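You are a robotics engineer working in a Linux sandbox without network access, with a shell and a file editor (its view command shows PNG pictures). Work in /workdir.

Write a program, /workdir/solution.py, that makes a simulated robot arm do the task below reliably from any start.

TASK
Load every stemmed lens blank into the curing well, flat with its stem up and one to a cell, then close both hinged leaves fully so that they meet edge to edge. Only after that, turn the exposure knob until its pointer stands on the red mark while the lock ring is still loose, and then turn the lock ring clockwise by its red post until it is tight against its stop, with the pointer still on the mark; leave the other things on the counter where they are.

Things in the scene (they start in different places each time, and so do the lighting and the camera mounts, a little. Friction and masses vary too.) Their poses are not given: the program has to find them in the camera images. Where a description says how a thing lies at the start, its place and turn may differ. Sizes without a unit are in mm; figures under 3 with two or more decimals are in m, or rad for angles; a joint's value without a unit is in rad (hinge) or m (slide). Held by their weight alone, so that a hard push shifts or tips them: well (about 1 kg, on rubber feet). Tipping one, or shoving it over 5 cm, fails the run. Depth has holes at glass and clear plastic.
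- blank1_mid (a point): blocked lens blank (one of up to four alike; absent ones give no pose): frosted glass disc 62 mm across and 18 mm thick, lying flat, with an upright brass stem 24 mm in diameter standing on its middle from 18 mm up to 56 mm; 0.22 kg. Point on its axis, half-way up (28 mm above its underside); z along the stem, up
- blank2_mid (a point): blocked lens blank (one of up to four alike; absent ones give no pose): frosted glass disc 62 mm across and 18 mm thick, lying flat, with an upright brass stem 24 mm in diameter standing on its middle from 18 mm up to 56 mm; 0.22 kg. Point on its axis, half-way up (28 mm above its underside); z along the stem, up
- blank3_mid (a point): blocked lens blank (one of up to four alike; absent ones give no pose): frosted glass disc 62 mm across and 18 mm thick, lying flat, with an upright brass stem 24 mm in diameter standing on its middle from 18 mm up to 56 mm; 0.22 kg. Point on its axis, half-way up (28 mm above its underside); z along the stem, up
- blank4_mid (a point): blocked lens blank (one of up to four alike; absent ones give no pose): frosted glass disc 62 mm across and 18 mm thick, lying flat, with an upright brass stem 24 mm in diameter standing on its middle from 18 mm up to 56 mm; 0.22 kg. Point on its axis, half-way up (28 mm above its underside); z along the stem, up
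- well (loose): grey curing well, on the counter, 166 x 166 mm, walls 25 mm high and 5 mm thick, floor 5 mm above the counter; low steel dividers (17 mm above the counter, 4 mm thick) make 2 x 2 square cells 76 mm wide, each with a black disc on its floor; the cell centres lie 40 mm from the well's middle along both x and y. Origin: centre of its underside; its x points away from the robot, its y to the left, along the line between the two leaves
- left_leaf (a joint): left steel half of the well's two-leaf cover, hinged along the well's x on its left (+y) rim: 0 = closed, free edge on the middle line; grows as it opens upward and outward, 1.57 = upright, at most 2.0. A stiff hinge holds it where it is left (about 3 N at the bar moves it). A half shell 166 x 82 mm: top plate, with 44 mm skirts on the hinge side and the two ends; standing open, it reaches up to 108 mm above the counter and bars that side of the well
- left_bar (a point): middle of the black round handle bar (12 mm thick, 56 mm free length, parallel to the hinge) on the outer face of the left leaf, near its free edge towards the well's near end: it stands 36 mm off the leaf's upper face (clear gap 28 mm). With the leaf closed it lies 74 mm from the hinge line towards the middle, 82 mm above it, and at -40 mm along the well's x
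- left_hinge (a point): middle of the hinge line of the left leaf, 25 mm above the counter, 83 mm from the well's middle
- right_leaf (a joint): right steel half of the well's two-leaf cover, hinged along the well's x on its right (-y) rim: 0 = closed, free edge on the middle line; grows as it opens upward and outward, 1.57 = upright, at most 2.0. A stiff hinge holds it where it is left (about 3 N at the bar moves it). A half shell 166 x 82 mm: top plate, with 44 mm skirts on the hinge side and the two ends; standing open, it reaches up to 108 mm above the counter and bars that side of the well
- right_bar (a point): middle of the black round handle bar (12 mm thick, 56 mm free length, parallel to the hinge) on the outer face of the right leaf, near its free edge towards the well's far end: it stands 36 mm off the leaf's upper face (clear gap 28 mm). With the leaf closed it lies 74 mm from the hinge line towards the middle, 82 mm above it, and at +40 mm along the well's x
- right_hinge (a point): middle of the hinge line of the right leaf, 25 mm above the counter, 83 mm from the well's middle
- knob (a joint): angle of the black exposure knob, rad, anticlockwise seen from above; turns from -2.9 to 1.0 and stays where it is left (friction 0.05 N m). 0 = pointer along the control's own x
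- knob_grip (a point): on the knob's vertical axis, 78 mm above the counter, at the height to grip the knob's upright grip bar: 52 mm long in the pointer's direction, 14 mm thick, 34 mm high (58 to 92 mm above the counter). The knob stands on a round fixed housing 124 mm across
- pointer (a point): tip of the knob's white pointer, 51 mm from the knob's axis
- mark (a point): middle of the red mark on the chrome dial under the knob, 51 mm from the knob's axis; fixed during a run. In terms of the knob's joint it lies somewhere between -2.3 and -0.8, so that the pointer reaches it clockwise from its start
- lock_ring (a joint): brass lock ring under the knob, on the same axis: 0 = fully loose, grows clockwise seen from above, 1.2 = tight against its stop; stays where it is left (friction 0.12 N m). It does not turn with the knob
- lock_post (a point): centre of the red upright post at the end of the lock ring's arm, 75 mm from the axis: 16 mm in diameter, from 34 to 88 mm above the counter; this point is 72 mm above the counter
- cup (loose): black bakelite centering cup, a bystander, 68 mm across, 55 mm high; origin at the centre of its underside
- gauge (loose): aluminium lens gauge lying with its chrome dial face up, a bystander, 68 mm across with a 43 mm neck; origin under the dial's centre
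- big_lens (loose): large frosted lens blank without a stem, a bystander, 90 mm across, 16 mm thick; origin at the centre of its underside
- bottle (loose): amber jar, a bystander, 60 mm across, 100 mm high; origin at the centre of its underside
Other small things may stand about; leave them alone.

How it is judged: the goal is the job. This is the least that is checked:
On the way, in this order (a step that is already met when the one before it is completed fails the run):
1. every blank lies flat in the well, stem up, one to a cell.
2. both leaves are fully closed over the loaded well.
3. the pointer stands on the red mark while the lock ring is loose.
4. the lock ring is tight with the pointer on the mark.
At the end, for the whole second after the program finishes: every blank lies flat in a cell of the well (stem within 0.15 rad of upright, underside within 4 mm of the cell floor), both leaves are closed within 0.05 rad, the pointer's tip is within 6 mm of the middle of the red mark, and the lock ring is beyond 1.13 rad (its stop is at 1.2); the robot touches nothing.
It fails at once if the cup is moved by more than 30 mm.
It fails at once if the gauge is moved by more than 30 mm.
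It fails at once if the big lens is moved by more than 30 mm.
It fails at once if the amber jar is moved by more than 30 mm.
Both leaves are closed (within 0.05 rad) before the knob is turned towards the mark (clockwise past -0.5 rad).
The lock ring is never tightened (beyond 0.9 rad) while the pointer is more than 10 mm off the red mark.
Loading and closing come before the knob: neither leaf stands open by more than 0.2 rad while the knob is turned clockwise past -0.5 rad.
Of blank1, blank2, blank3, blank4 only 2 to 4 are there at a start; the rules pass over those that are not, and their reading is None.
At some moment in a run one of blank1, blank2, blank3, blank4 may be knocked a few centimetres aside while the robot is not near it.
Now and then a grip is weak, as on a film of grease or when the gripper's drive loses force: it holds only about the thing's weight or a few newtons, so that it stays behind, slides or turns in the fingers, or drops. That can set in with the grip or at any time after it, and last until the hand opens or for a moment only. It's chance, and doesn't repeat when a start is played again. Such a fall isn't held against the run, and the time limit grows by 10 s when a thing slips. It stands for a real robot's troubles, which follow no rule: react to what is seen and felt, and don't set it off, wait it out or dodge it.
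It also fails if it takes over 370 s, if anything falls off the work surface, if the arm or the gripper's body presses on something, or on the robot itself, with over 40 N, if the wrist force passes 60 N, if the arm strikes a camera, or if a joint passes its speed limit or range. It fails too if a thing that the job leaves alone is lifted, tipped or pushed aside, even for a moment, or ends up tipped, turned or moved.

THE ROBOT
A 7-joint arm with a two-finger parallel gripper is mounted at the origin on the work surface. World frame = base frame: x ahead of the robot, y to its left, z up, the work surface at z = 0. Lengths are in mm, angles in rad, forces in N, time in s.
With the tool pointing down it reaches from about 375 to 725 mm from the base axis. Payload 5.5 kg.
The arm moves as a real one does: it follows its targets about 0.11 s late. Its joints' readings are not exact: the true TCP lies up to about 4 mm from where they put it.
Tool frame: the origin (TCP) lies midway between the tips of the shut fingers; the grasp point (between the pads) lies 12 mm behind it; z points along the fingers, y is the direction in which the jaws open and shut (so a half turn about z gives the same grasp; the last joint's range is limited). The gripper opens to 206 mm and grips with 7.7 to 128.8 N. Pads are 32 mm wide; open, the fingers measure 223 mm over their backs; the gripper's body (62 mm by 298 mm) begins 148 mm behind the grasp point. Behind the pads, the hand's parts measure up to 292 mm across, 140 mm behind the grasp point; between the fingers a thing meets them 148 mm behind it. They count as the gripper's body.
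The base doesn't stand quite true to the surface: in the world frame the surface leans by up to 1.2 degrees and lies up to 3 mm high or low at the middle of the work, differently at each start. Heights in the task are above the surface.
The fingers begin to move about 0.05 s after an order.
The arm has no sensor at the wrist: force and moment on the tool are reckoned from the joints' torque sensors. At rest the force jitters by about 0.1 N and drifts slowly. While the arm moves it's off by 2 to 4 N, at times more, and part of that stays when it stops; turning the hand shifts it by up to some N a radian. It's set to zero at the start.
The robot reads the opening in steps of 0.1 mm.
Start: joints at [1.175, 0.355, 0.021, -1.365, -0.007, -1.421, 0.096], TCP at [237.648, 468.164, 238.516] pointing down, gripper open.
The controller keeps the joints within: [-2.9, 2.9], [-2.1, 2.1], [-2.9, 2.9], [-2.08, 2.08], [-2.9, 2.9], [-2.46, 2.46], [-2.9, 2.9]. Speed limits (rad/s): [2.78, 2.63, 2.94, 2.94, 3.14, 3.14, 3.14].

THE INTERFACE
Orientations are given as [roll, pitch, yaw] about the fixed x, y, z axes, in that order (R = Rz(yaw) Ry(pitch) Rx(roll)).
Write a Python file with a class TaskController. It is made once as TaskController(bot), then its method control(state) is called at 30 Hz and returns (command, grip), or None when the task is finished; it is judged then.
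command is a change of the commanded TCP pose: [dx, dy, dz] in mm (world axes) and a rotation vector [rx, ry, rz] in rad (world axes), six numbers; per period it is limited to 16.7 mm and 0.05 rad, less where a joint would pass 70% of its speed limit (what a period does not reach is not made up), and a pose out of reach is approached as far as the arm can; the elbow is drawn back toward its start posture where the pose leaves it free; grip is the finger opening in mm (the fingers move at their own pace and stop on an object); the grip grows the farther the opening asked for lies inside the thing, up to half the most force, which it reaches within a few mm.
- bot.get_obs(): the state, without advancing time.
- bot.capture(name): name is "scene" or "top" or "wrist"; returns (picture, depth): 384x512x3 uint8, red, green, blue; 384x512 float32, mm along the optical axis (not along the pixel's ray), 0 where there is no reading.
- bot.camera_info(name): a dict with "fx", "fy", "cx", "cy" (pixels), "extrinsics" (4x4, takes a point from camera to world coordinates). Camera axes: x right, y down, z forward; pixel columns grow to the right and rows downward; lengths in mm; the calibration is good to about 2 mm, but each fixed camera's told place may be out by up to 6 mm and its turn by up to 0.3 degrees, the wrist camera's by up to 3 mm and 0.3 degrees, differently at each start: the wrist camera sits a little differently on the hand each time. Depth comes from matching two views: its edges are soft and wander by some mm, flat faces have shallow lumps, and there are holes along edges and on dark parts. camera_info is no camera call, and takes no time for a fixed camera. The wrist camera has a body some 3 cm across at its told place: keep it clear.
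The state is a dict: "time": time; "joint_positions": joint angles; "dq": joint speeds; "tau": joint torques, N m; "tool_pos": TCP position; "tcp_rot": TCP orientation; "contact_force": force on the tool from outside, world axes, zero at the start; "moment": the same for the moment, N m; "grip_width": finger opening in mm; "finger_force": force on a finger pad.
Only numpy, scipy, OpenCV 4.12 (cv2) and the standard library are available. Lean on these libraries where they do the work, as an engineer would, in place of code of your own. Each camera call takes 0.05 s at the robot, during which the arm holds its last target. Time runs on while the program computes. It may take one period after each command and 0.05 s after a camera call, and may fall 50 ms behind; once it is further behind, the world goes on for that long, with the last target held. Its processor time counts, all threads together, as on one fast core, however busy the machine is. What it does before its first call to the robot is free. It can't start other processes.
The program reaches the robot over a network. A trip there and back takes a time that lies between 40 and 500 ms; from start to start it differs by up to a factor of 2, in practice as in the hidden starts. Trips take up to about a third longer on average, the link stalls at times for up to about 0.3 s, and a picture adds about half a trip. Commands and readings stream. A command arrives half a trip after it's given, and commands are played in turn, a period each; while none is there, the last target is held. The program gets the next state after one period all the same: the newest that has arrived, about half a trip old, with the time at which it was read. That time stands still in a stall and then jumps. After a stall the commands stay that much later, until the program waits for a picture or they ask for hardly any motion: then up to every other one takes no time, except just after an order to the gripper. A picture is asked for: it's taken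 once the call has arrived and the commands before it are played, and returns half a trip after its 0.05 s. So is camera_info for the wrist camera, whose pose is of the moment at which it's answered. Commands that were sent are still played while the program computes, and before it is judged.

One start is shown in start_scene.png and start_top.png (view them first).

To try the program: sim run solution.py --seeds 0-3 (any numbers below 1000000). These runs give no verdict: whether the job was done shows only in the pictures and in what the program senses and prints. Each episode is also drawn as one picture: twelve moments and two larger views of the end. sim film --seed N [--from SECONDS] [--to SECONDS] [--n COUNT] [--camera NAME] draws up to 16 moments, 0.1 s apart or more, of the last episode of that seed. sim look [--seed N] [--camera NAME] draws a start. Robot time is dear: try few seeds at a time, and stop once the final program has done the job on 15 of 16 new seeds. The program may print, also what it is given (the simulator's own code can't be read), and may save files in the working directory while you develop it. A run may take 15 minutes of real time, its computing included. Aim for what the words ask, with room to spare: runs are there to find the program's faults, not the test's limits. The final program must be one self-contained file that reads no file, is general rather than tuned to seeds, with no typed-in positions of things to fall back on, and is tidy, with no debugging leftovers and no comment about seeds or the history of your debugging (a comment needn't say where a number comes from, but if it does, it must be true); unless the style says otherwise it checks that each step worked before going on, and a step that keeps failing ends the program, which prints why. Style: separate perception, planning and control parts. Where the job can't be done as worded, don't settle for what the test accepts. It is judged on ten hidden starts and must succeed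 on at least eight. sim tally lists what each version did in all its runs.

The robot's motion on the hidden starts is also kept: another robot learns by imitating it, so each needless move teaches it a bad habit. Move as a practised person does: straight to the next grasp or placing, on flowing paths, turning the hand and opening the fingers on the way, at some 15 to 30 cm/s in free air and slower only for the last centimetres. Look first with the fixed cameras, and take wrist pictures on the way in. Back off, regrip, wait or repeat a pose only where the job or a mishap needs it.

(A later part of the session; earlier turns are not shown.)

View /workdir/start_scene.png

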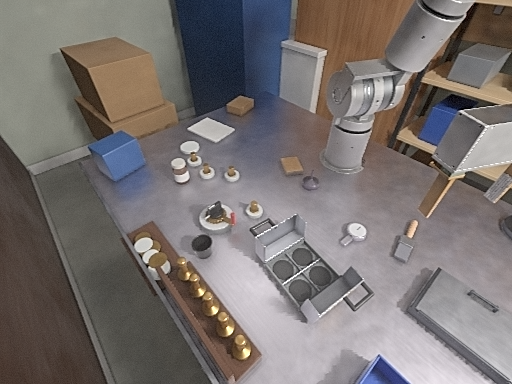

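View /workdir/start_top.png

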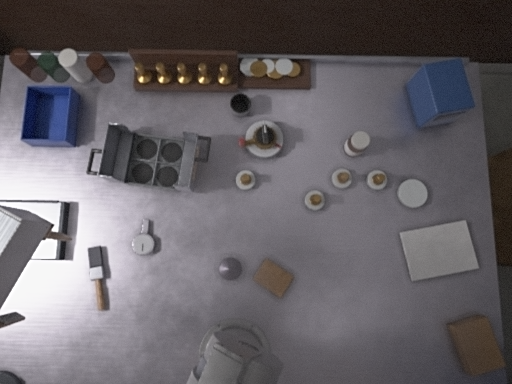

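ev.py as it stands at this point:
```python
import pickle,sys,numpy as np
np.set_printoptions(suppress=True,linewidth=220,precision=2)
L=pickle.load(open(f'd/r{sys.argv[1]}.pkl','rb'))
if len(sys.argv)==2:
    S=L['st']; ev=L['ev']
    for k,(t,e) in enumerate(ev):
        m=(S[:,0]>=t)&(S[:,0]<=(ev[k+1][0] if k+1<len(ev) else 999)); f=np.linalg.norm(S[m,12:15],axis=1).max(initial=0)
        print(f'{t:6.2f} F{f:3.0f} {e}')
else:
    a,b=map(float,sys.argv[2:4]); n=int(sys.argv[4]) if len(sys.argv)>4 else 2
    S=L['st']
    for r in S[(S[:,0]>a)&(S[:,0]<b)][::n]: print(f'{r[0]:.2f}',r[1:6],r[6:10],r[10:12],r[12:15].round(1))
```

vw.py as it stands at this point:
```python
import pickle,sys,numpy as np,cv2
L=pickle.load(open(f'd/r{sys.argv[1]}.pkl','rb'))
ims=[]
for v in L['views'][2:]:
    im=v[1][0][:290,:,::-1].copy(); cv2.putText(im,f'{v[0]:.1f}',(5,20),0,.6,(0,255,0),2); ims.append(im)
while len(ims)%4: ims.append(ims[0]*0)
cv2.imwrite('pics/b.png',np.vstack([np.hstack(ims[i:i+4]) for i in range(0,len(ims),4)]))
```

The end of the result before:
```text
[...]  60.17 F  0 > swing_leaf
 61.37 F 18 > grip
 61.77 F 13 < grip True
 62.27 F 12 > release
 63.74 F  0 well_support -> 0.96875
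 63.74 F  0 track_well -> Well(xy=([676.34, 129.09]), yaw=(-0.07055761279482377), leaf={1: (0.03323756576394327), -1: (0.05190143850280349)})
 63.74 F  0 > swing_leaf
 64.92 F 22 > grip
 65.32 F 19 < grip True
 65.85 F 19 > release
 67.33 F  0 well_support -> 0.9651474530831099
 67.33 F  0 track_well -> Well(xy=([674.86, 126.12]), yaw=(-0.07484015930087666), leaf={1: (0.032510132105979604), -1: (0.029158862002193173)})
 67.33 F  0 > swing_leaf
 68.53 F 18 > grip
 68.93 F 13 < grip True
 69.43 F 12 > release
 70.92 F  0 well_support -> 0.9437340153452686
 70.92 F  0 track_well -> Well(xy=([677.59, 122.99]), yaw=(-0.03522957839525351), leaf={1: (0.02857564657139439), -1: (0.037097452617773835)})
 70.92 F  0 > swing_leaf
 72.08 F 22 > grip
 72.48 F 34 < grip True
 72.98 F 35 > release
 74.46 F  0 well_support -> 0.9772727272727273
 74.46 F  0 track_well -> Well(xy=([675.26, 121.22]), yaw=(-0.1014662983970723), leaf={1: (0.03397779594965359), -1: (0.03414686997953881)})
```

```bash
cd /workdir; python3 vw.py 5; python3 ev.py 5 41 50.3 3
```

View /workdir/pics/b.png

```text
41.02 [650.72 281.08 135.    -0.09  25.  ] [650.27 255.14 134.29  -0.09] [25.04  0.  ] [ 2.9 -2.4  0.5]
41.12 [650.72 281.08 135.    -0.09  25.  ] [652.23 273.48 137.31  -0.09] [25.04  0.  ] [3.2 0.1 2.3]
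41.23 [650.72 281.08 135.    -0.09  25.  ] [653.06 283.19 138.3   -0.08] [25.04  0.  ] [4.2 0.  1.4]
41.83 [650.45 281.12 134.1   -0.09  25.  ] [650.57 281.9  135.35  -0.09] [25.04  0.  ] [ 4.3 -1.   1.3]
41.92 [649.43 281.3  128.95  -0.08  25.  ] [650.54 281.83 135.24  -0.09] [25.04  0.  ] [ 4.3 -0.9  1.4]
42.02 [648.25 281.5  118.37  -0.08  25.  ] [650.51 281.81 135.21  -0.09] [25.04  0.  ] [ 4.4 -0.9  1.4]
42.12 [647.74 281.59 105.32  -0.08  25.  ] [649.3  281.25 134.24  -0.08] [25.04  0.  ] [ 4.9 -1.   2.1]
42.23 [647.72 281.59  92.67  -0.08  25.  ] [648.65 281.56 129.78  -0.08] [25.04  0.  ] [ 3.  -0.6  2.8]
42.33 [647.72 281.59  82.01  -0.08  25.  ] [649.26 280.71 120.03  -0.08] [25.04  0.  ] [ 2.7 -1.3  2.3]
42.42 [647.72 281.59  75.55  -0.08  25.  ] [647.76 277.77 106.14  -0.08] [25.04  0.  ] [ 2.7 -2.   0.1]
42.52 [647.72 281.59  73.76  -0.08  25.  ] [647.17 277.66  92.58  -0.08] [25.04 11.06] [ 0.7 15.3 17.6]
42.62 [647.72 281.59  75.06  -0.08  25.  ] [647.38 282.33  82.07  -0.08] [25.14  6.09] [0.7 9.3 8.8]
42.73 [647.72 281.59  80.66  -0.08  25.  ] [646.87 283.09  75.    -0.08] [25.14  5.46] [1.5 9.3 6.9]
42.83 [647.72 281.59  91.24  -0.08  25.  ] [646.41 282.42  72.19  -0.08] [25.14  5.03] [1.4 8.8 6.4]
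42.92 [647.72 281.59 104.06  -0.08  25.  ] [646.41 282.29  72.16  -0.08] [25.14  4.87] [1.6 8.6 6.3]
43.02 [647.72 281.59 116.91  -0.08  25.  ] [645.7  281.52  73.39  -0.08] [25.04  2.4 ] [ 4.9  4.2 -1.9]
43.12 [647.72 281.59 127.64  -0.08  25.  ] [643.45 279.01  80.51  -0.08] [25.04  0.  ] [ 1.9 -1.3 -3.2]
43.23 [647.72 281.59 133.49  -0.08  25.  ] [644.4  278.62  95.91  -0.08] [25.04  0.  ] [ 2.1 -2.3 -1.3]
43.33 [647.72 281.59 134.95  -0.08  25.  ] [647.09 281.9  113.87  -0.08] [25.04  0.  ] [ 2.8 -1.7 -0.4]
43.42 [647.72 281.53 135.    -0.08  25.  ] [648.39 284.42 127.85  -0.08] [25.04  0.  ] [ 2.3 -0.2  0.2]
43.52 [648.11 278.96 135.    -0.08  25.  ] [648.58 284.69 134.68  -0.08] [25.04  0.  ] [ 2.4 -0.2  0.6]
43.62 [649.75 267.88 135.    -0.08  25.  ] [647.99 283.2  135.63  -0.08] [25.04  0.  ] [ 2.4 -0.4 -0.9]
43.73 [652.85 246.95 135.    -0.08  25.  ] [647.95 282.38 135.64  -0.08] [25.04  0.  ] [ 2.3 -0.1 -0.7]
43.83 [656.61 221.58 135.    -0.08  25.  ] [648.56 280.38 135.62  -0.08] [25.04  0.  ] [ 2.3  1.5 -0.2]
43.92 [660.42 195.87 135.    -0.08  25.  ] [648.69 271.02 135.19  -0.07] [25.04  0.  ] [1.7 1.8 0.5]
44.02 [664.23 170.15 135.    -0.08  25.  ] [651.08 251.61 134.5   -0.07] [25.04  0.  ] [ 2.5  1.6 -0.1]
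44.12 [668.04 144.43 135.    -0.08  25.  ] [654.29 223.17 134.66  -0.07] [25.04  0.  ] [ 3.2 -0.8 -0.6]
44.23 [671.85 118.71 135.    -0.08  25.  ] [658.43 195.34 135.15  -0.08] [25.04  0.  ] [ 3.4 -1.3  0.5]
44.32 [675.66  92.99 135.    -0.08  25.  ] [662.2  171.48 135.41  -0.08] [25.04  0.  ] [ 3.3 -1.2  1.2]
44.42 [679.47  67.27 135.    -0.08  25.  ] [666.3  143.79 135.42  -0.08] [25.04  0.  ] [ 2.3 -0.8 -0.3]
44.52 [683.28  41.55 135.    -0.08  25.  ] [669.96 118.18 135.36  -0.08] [25.04  0.  ] [ 2.4 -0.3  0.3]
44.62 [687.09  15.84 135.    -0.08  25.  ] [673.29  94.66 135.66  -0.08] [25.04  0.  ] [2.7 0.2 0.6]
44.73 [690.9   -9.88 135.    -0.08  25.  ] [676.68  66.84 136.33  -0.08] [25.04  0.  ] [ 3.2 -0.2 -1. ]
44.83 [694.66 -35.27 135.    -0.08  25.  ] [681.82  41.53 137.79  -0.08] [25.04  0.  ] [3.3 0.  0.6]
44.92 [697.79 -56.38 135.    -0.08  25.  ] [686.36  15.66 138.58  -0.08] [25.04  0.  ] [2.3 0.3 0.1]
45.02 [699.47 -67.76 135.    -0.08  25.  ] [689.7  -10.66 138.62  -0.08] [25.04  0.  ] [1.8 0.2 0.4]
45.12 [699.88 -70.52 135.    -0.08  25.  ] [692.85 -34.74 138.57  -0.08] [25.04  0.  ] [ 2.2 -0.1  1. ]
45.23 [699.9  -70.6  135.    -0.08  25.  ] [696.6  -59.04 138.49  -0.09] [25.04  0.  ] [ 2.7 -1.5  0.1]
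45.33 [699.9  -70.6  135.    -0.08  25.  ] [699.19 -71.96 137.8   -0.09] [25.04  0.  ] [ 2.5 -2.5 -0.2]
45.42 [699.86 -70.62 134.95  -0.08  25.  ] [699.77 -71.57 135.79  -0.08] [25.04  0.  ] [ 2.4 -1.7 -0.2]
45.97 [698.88 -71.17 133.26  -0.08  25.  ] [699.6  -70.49 135.04  -0.08] [25.04  0.  ] [ 2.3 -1.8  0.2]
46.06 [696.42 -72.52 126.66  -0.07  25.  ] [699.52 -70.48 134.83  -0.08] [25.04  0.  ] [ 2.2 -2.   0.2]
46.17 [694.18 -73.75 115.18  -0.07  25.  ] [699.53 -70.44 134.81  -0.08] [25.04  0.  ] [ 2.3 -1.9  0.3]
46.27 [693.51 -74.13 102.09  -0.07  25.  ] [699.07 -70.38 134.03  -0.08] [25.04  0.  ] [ 1.5 -2.1  2.4]
46.37 [693.5  -74.13  89.09  -0.07  25.  ] [699.19 -69.61 126.56  -0.07] [25.04  0.  ] [ 3.3 -1.5  2.1]
46.47 [693.5  -74.13  76.33  -0.07  25.  ] [694.4  -70.05 113.38  -0.06] [25.04  0.  ] [ 3.6 -1.6 -0.2]
46.57 [693.5  -74.13  65.08  -0.07  25.  ] [691.14 -71.87 102.22  -0.06] [25.04  0.  ] [ 2.5 -1.2  0.7]
46.67 [693.5  -74.13  57.69  -0.07  25.  ] [692.58 -73.    91.66  -0.06] [25.04  0.  ] [ 1.9 -1.8  1.7]
46.77 [693.5  -74.13  54.83  -0.07  25.  ] [694.09 -73.99  79.    -0.06] [25.04  0.  ] [ 2.9 -1.3  1. ]
46.87 [693.5  -74.13  54.42  -0.07  25.  ] [693.3  -75.11  66.17  -0.07] [25.04  0.6 ] [ 3.7 -1.7  1.9]
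46.97 [693.5  -74.13  54.42  -0.07  11.7 ] [692.92 -75.67  57.49  -0.07] [24.93  1.93] [ 7.3 -3.2  3.2]
47.06 [693.5  -74.13  54.42  -0.07  11.7 ] [693.05 -75.46  54.62  -0.07] [24.93  1.34] [ 5.3 -3.5  3.3]
47.17 [693.5  -74.13  54.42  -0.07  11.7 ] [693.38 -74.41  54.39  -0.07] [24.61  0.51] [ 3.9 -1.4  1.4]
47.27 [693.5  -74.13  54.42  -0.07  11.7 ] [693.32 -74.94  54.46  -0.07] [14.02  4.97] [  3.2 -11.1   2.5]
47.37 [693.52 -73.79  55.06  -0.07  11.7 ] [693.32 -74.95  54.47  -0.07] [12.09  4.32] [ 3.3 -8.2  2.2]
47.47 [693.76 -70.11  61.58  -0.07  11.7 ] [693.32 -74.99  54.47  -0.07] [11.88  6.08] [  3.2 -10.1   2.3]
47.57 [694.27 -62.3   73.48  -0.07  11.7 ] [693.3  -74.98  54.46  -0.07] [11.88  6.35] [  3.2 -10.1   2.2]
47.67 [694.9  -52.75  84.97  -0.07  11.7 ] [693.3  -74.97  54.46  -0.07] [11.88  6.3 ] [  3.2 -10.8   2.2]
47.77 [695.61 -41.86  95.2   -0.07  11.7 ] [691.89 -73.06  55.61  -0.07] [11.88  5.45] [ 6.6 -8.  -3.2]
47.86 [696.4  -29.8  104.    -0.07  11.7 ] [689.88 -68.35  63.4   -0.07] [11.88  6.4 ] [ 3.8 -8.6 -3.2]
47.97 [697.25 -16.72 111.2   -0.07  11.7 ] [691.57 -58.92  77.5   -0.07] [11.88  5.89] [  1.1 -10.6   1.7]
48.07 [698.17  -2.76 116.34  -0.07  11.7 ] [693.69 -47.26  89.14  -0.07] [11.88  7.04] [  3.  -10.7   3.1]
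48.17 [699.12  11.89 119.05  -0.07  11.7 ] [694.95 -35.36  98.46  -0.07] [11.88  7.96] [  2.3 -12.8   6.1]
48.27 [700.1   26.79 119.61  -0.07  11.7 ] [696.06 -23.02 106.04  -0.07] [11.88  9.17] [  2.1 -15.4  10.7]
48.37 [701.07  41.63 118.13  -0.07  11.7 ] [697.42  -9.83 111.89  -0.07] [11.98 10.93] [  1.1 -17.4  21. ]
48.47 [702.02  56.14 114.66  -0.07  11.7 ] [699.     4.68 115.51  -0.07] [11.98 10.08] [  1.6 -13.6  18.4]
48.57 [702.93  70.04 109.25  -0.07  11.7 ] [700.51  21.31 117.46  -0.07] [11.88  9.36] [ 0.  -8.9 16.5]
48.67 [703.72  82.1  102.76  -0.07  11.7 ] [701.72  37.9  118.31  -0.07] [11.88  8.76] [ 0.2 -5.6 16.4]
48.77 [704.16  88.93  98.26  -0.07  11.7 ] [701.81  53.21 116.37  -0.07] [11.88  8.39] [ 6.2 -3.8 15.4]
48.87 [704.41  92.65  95.39  -0.07  11.7 ] [701.58  67.72 111.27  -0.07] [11.88  8.21] [ 2.1 -1.4 14.9]
48.96 [704.63  96.07  92.79  -0.07  11.7 ] [702.4   79.86 105.32  -0.07] [11.77  1.83] [ 2.5 -3.8  3.4]
49.06 [704.78  98.34  91.62  -0.07  11.7 ] [703.4   88.09  99.8   -0.07] [11.77  0.63] [ 1.5 -2.4  0.8]
49.17 [704.81  98.74  91.54  -0.07  11.7 ] [704.22  92.23  96.01  -0.07] [11.66  0.6 ] [ 2.  -3.6  0.7]
49.27 [704.81  98.74  91.54  -0.07  11.7 ] [704.6   94.85  93.53  -0.07] [11.66  0.58] [ 1.9 -3.8  0.7]
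49.37 [704.81  98.74  91.54  -0.07  25.  ] [704.67  97.17  92.05  -0.07] [11.66  0.55] [ 2.3 -3.7  0.9]
49.47 [704.81  98.74  91.54  -0.07  25.  ] [704.68  98.22  91.62  -0.07] [11.77  0.88] [ 2.7 -4.7 -0.3]
49.57 [704.81  98.74  92.11  -0.07  25.  ] [704.69  98.23  91.63  -0.07] [12.09  0.02] [ 1.5 -3.2 -0. ]
49.67 [704.81  98.74  96.01  -0.07  25.  ] [704.69  98.24  91.63  -0.07] [22.68  0.  ] [ 1.6 -3.2  0. ]
49.77 [704.78  98.83 105.76  -0.07  25.  ] [704.69  98.24  91.62  -0.07] [24.72  0.  ] [ 1.5 -3.2  0. ]
49.87 [703.84 101.49 119.65  -0.07  25.  ] [704.66  98.55  91.62  -0.07] [24.93  0.  ] [ 1.4 -3.5  0.2]
49.97 [700.   112.4  130.53  -0.07  25.  ] [704.04  99.31  92.46  -0.06] [25.04  0.  ] [ 2.  -2.6 -0.8]
50.07 [692.9  132.57 134.67  -0.07  25.  ] [701.54  99.28  98.94  -0.06] [25.04  0.  ] [ 2.1 -2.8 -3.2]
50.17 [684.38 156.79 135.    -0.07  25.  ] [702.85 101.29 114.03  -0.07] [25.04  0.  ] [ 2.7 -3.4 -0.6]
50.27 [675.75 181.31 135.    -0.07  25.  ] [703.7  110.23 129.88  -0.07] [25.04  0.  ] [ 3.7 -4.9  1.3]
```

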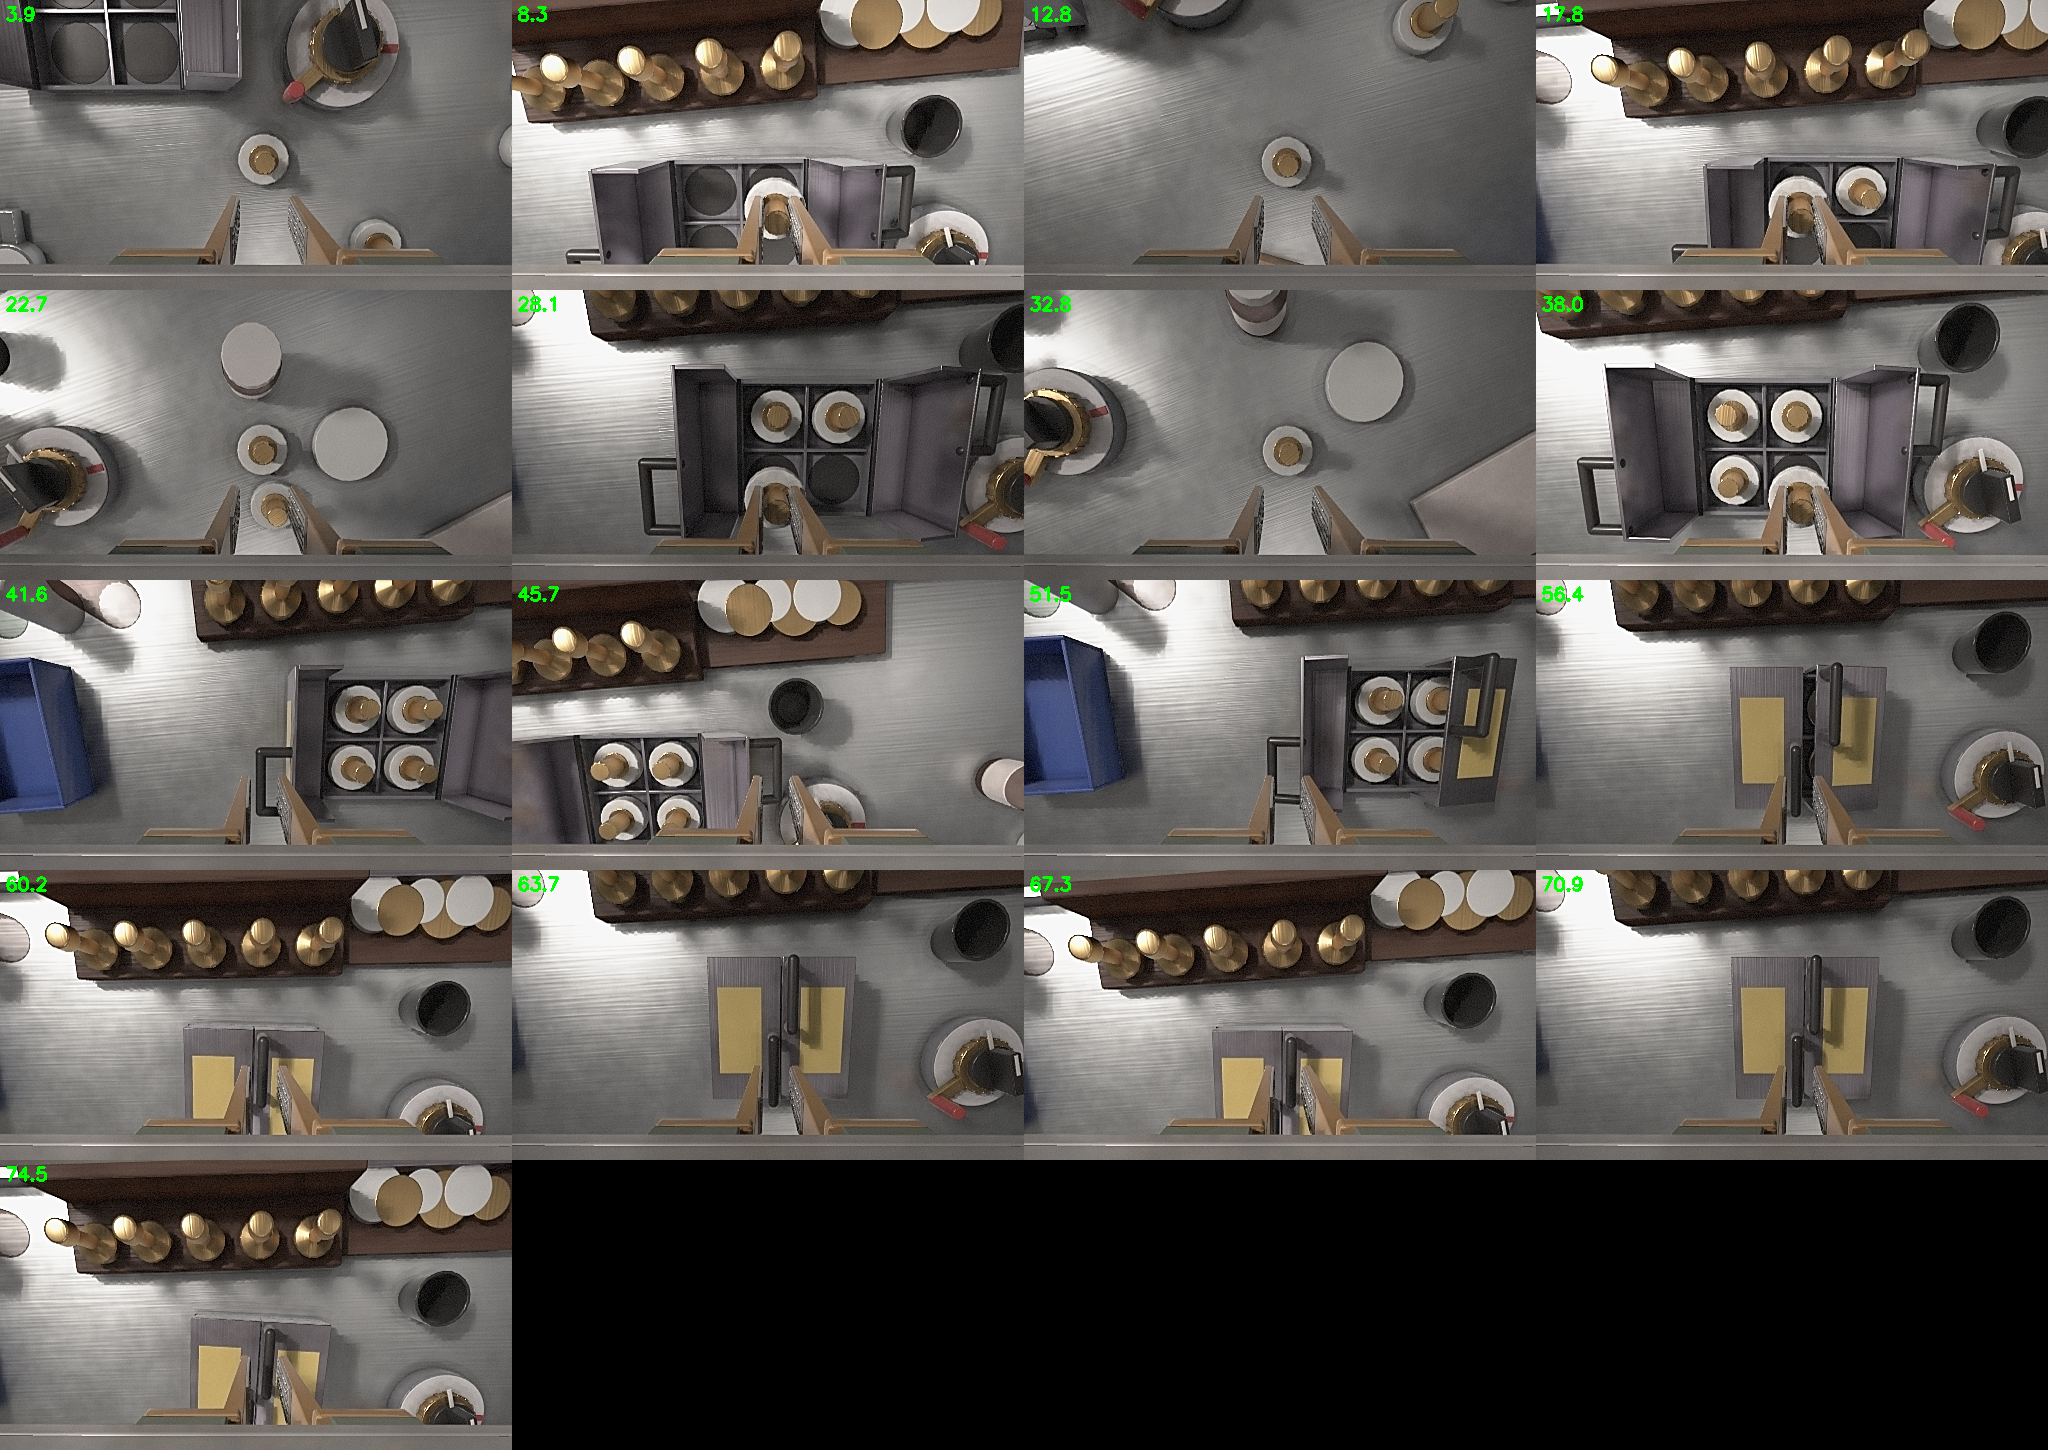

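```bash
cd /workdir; cat > t4.py <<'E'
exec(open('solution.py').read())
import pickle,time,sys
np.set_printoptions(suppress=True,linewidth=200,precision=2)
L=pickle.load(open(f'd/r{sys.argv[1]}.pkl','rb')); T=[round(float(a)) for a in sys.argv[2:]]
def proj(view,i,pose,p):
    p=np.array(p,float).reshape(-1,3).copy(); p[:,2]+=view.floor(p[:,:2]); q=(p-pose[:3,3])@pose[:3,:3]
    return np.c_[q[:,0]/q[:,2]*i['fx']+i['cx'],q[:,1]/q[:,2]*i['fy']+i['cy']]
t,shot,i,pose,*_=L['views'][1]; v=View(shot,i,pose); w=find_well(v,HeightMap(v)); ims=[]
for t,shot,i,pose,st,M,F in L['views'][2:]:
    if round(t) in T and i['fx']<300:
        v=View(shot,i,pose); v.valid&=~hand_pixels(shot[1],i,M,st['grip_width']); t0=time.time()
        w=x=track_well(v,w); print(t,x,well_support(v,x),time.time()-t0)
        im=cv2.resize(cv2.convertScaleAbs(shot[0][:,:,::-1],alpha=1.6),None,fx=3,fy=3,interpolation=cv2.INTER_CUBIC)
        def poly(P,c):
            P=np.array(P,float); P[:,:2]=x.xy+turned(P[:,:2],x.yaw); cv2.polylines(im,[(proj(v,i,pose,P)*3+1).round().astype('i4')],True,c,1)
        poly([(83,83,25),(83,-83,25),(-83,-83,25),(-83,83,25)],(0,255,0)); poly([(0,78,17),(0,-78,17)],(0,255,0));poly([(78,0,17),(-78,0,17)],(0,255,0))
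        for s,a in x.leaf.items():
            f=lambda X,u,h:(X,s*(83-turned([u,h],a)[0]),25+turned([u,h],a)[1])
            poly([f(83,1,46),f(83,83,46),f(-83,83,46),f(-83,1,46)],(0,0,255)); poly([f(-s*40-34,74,47),f(-s*40-34,74,82),f(-s*40+34,74,82),f(-s*40+34,74,47)],(0,255,255))
        c=int(np.clip(proj(v,i,pose,[*x.xy,60])[0,0]*3,480,1536-480)); ims.append(im[200:830,c-480:c+480])
        P=v.points[v.valid&v.solid&v.near(x.xy,130)]; l=x.local(P[:,:2])
        for s in (1,-1):
            print([round(float(np.median(P[(abs(l[:,0])<70)&(abs(s*l[:,1]-y0)<4)&(P[:,2]<90),2])),1) for y0 in (22,40,60,74)])
while len(ims)%2: ims.append(ims[0]*0)
cv2.imwrite('pics/b.png',np.vstack([np.hstack(ims[i:i+2]) for i in range(0,len(ims),2)]))
E
python3 t4.py 5 38 41.6 45.7 51.5 70.9 74.4 2>&1 | grep -v -i -e warn -e ret
```

View /workdir/pics/b.png

```text
38.05 Well(xy=array([676.18, 110.67]), yaw=np.float64(-0.08739828499255761), leaf={1: np.float64(1.6070071489740183), -1: np.float64(1.8296007972185877)}) 0.874251497005988 0.07008862495422363
[23.5, 25.1, 22.3, 6.3]
[22.3, 23.9, 20.6, 6.1]
41.5667 Well(xy=array([674.36, 112.42]), yaw=np.float64(-0.07954247832288389), leaf={1: np.float64(1.5916630494948634), -1: np.float64(1.8140737258075244)}) 0.968 0.07198262214660645
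[22.5, 24.8, 22.0, 7.5]
[22.9, 24.9, 20.1, 16.1]
45.7333 Well(xy=array([665.38, 108.84]), yaw=np.float64(-0.06533327417941501), leaf={1: np.float64(1.8024673092042305), -1: np.float64(1.8204355642713181)}) 0.8531073446327684 0.10752725601196289
[23.3, 25.0, 16.4, 15.9]
[22.2, 25.0, 22.7, 13.0]
70.9167 Well(xy=array([676.02, 126.62]), yaw=np.float64(-0.11135438338943794), leaf={1: np.float64(0.030908988715207458), -1: np.float64(0.039597933642750896)}) 0.9717948717948718 0.08955669403076172
[73.6, 73.9, 73.9, 73.5]
[73.9, 73.8, 73.9, 73.7]
74.4583 Well(xy=array([675.63, 125.88]), yaw=np.float64(-0.10278148607158086), leaf={1: np.float64(0.03433516495665552), -1: np.float64(0.027373442745991676)}) 0.948509485094851 0.07768487930297852
[73.7, 73.8, 73.9, 73.2]
[73.8, 73.7, 73.7, 73.8]
```

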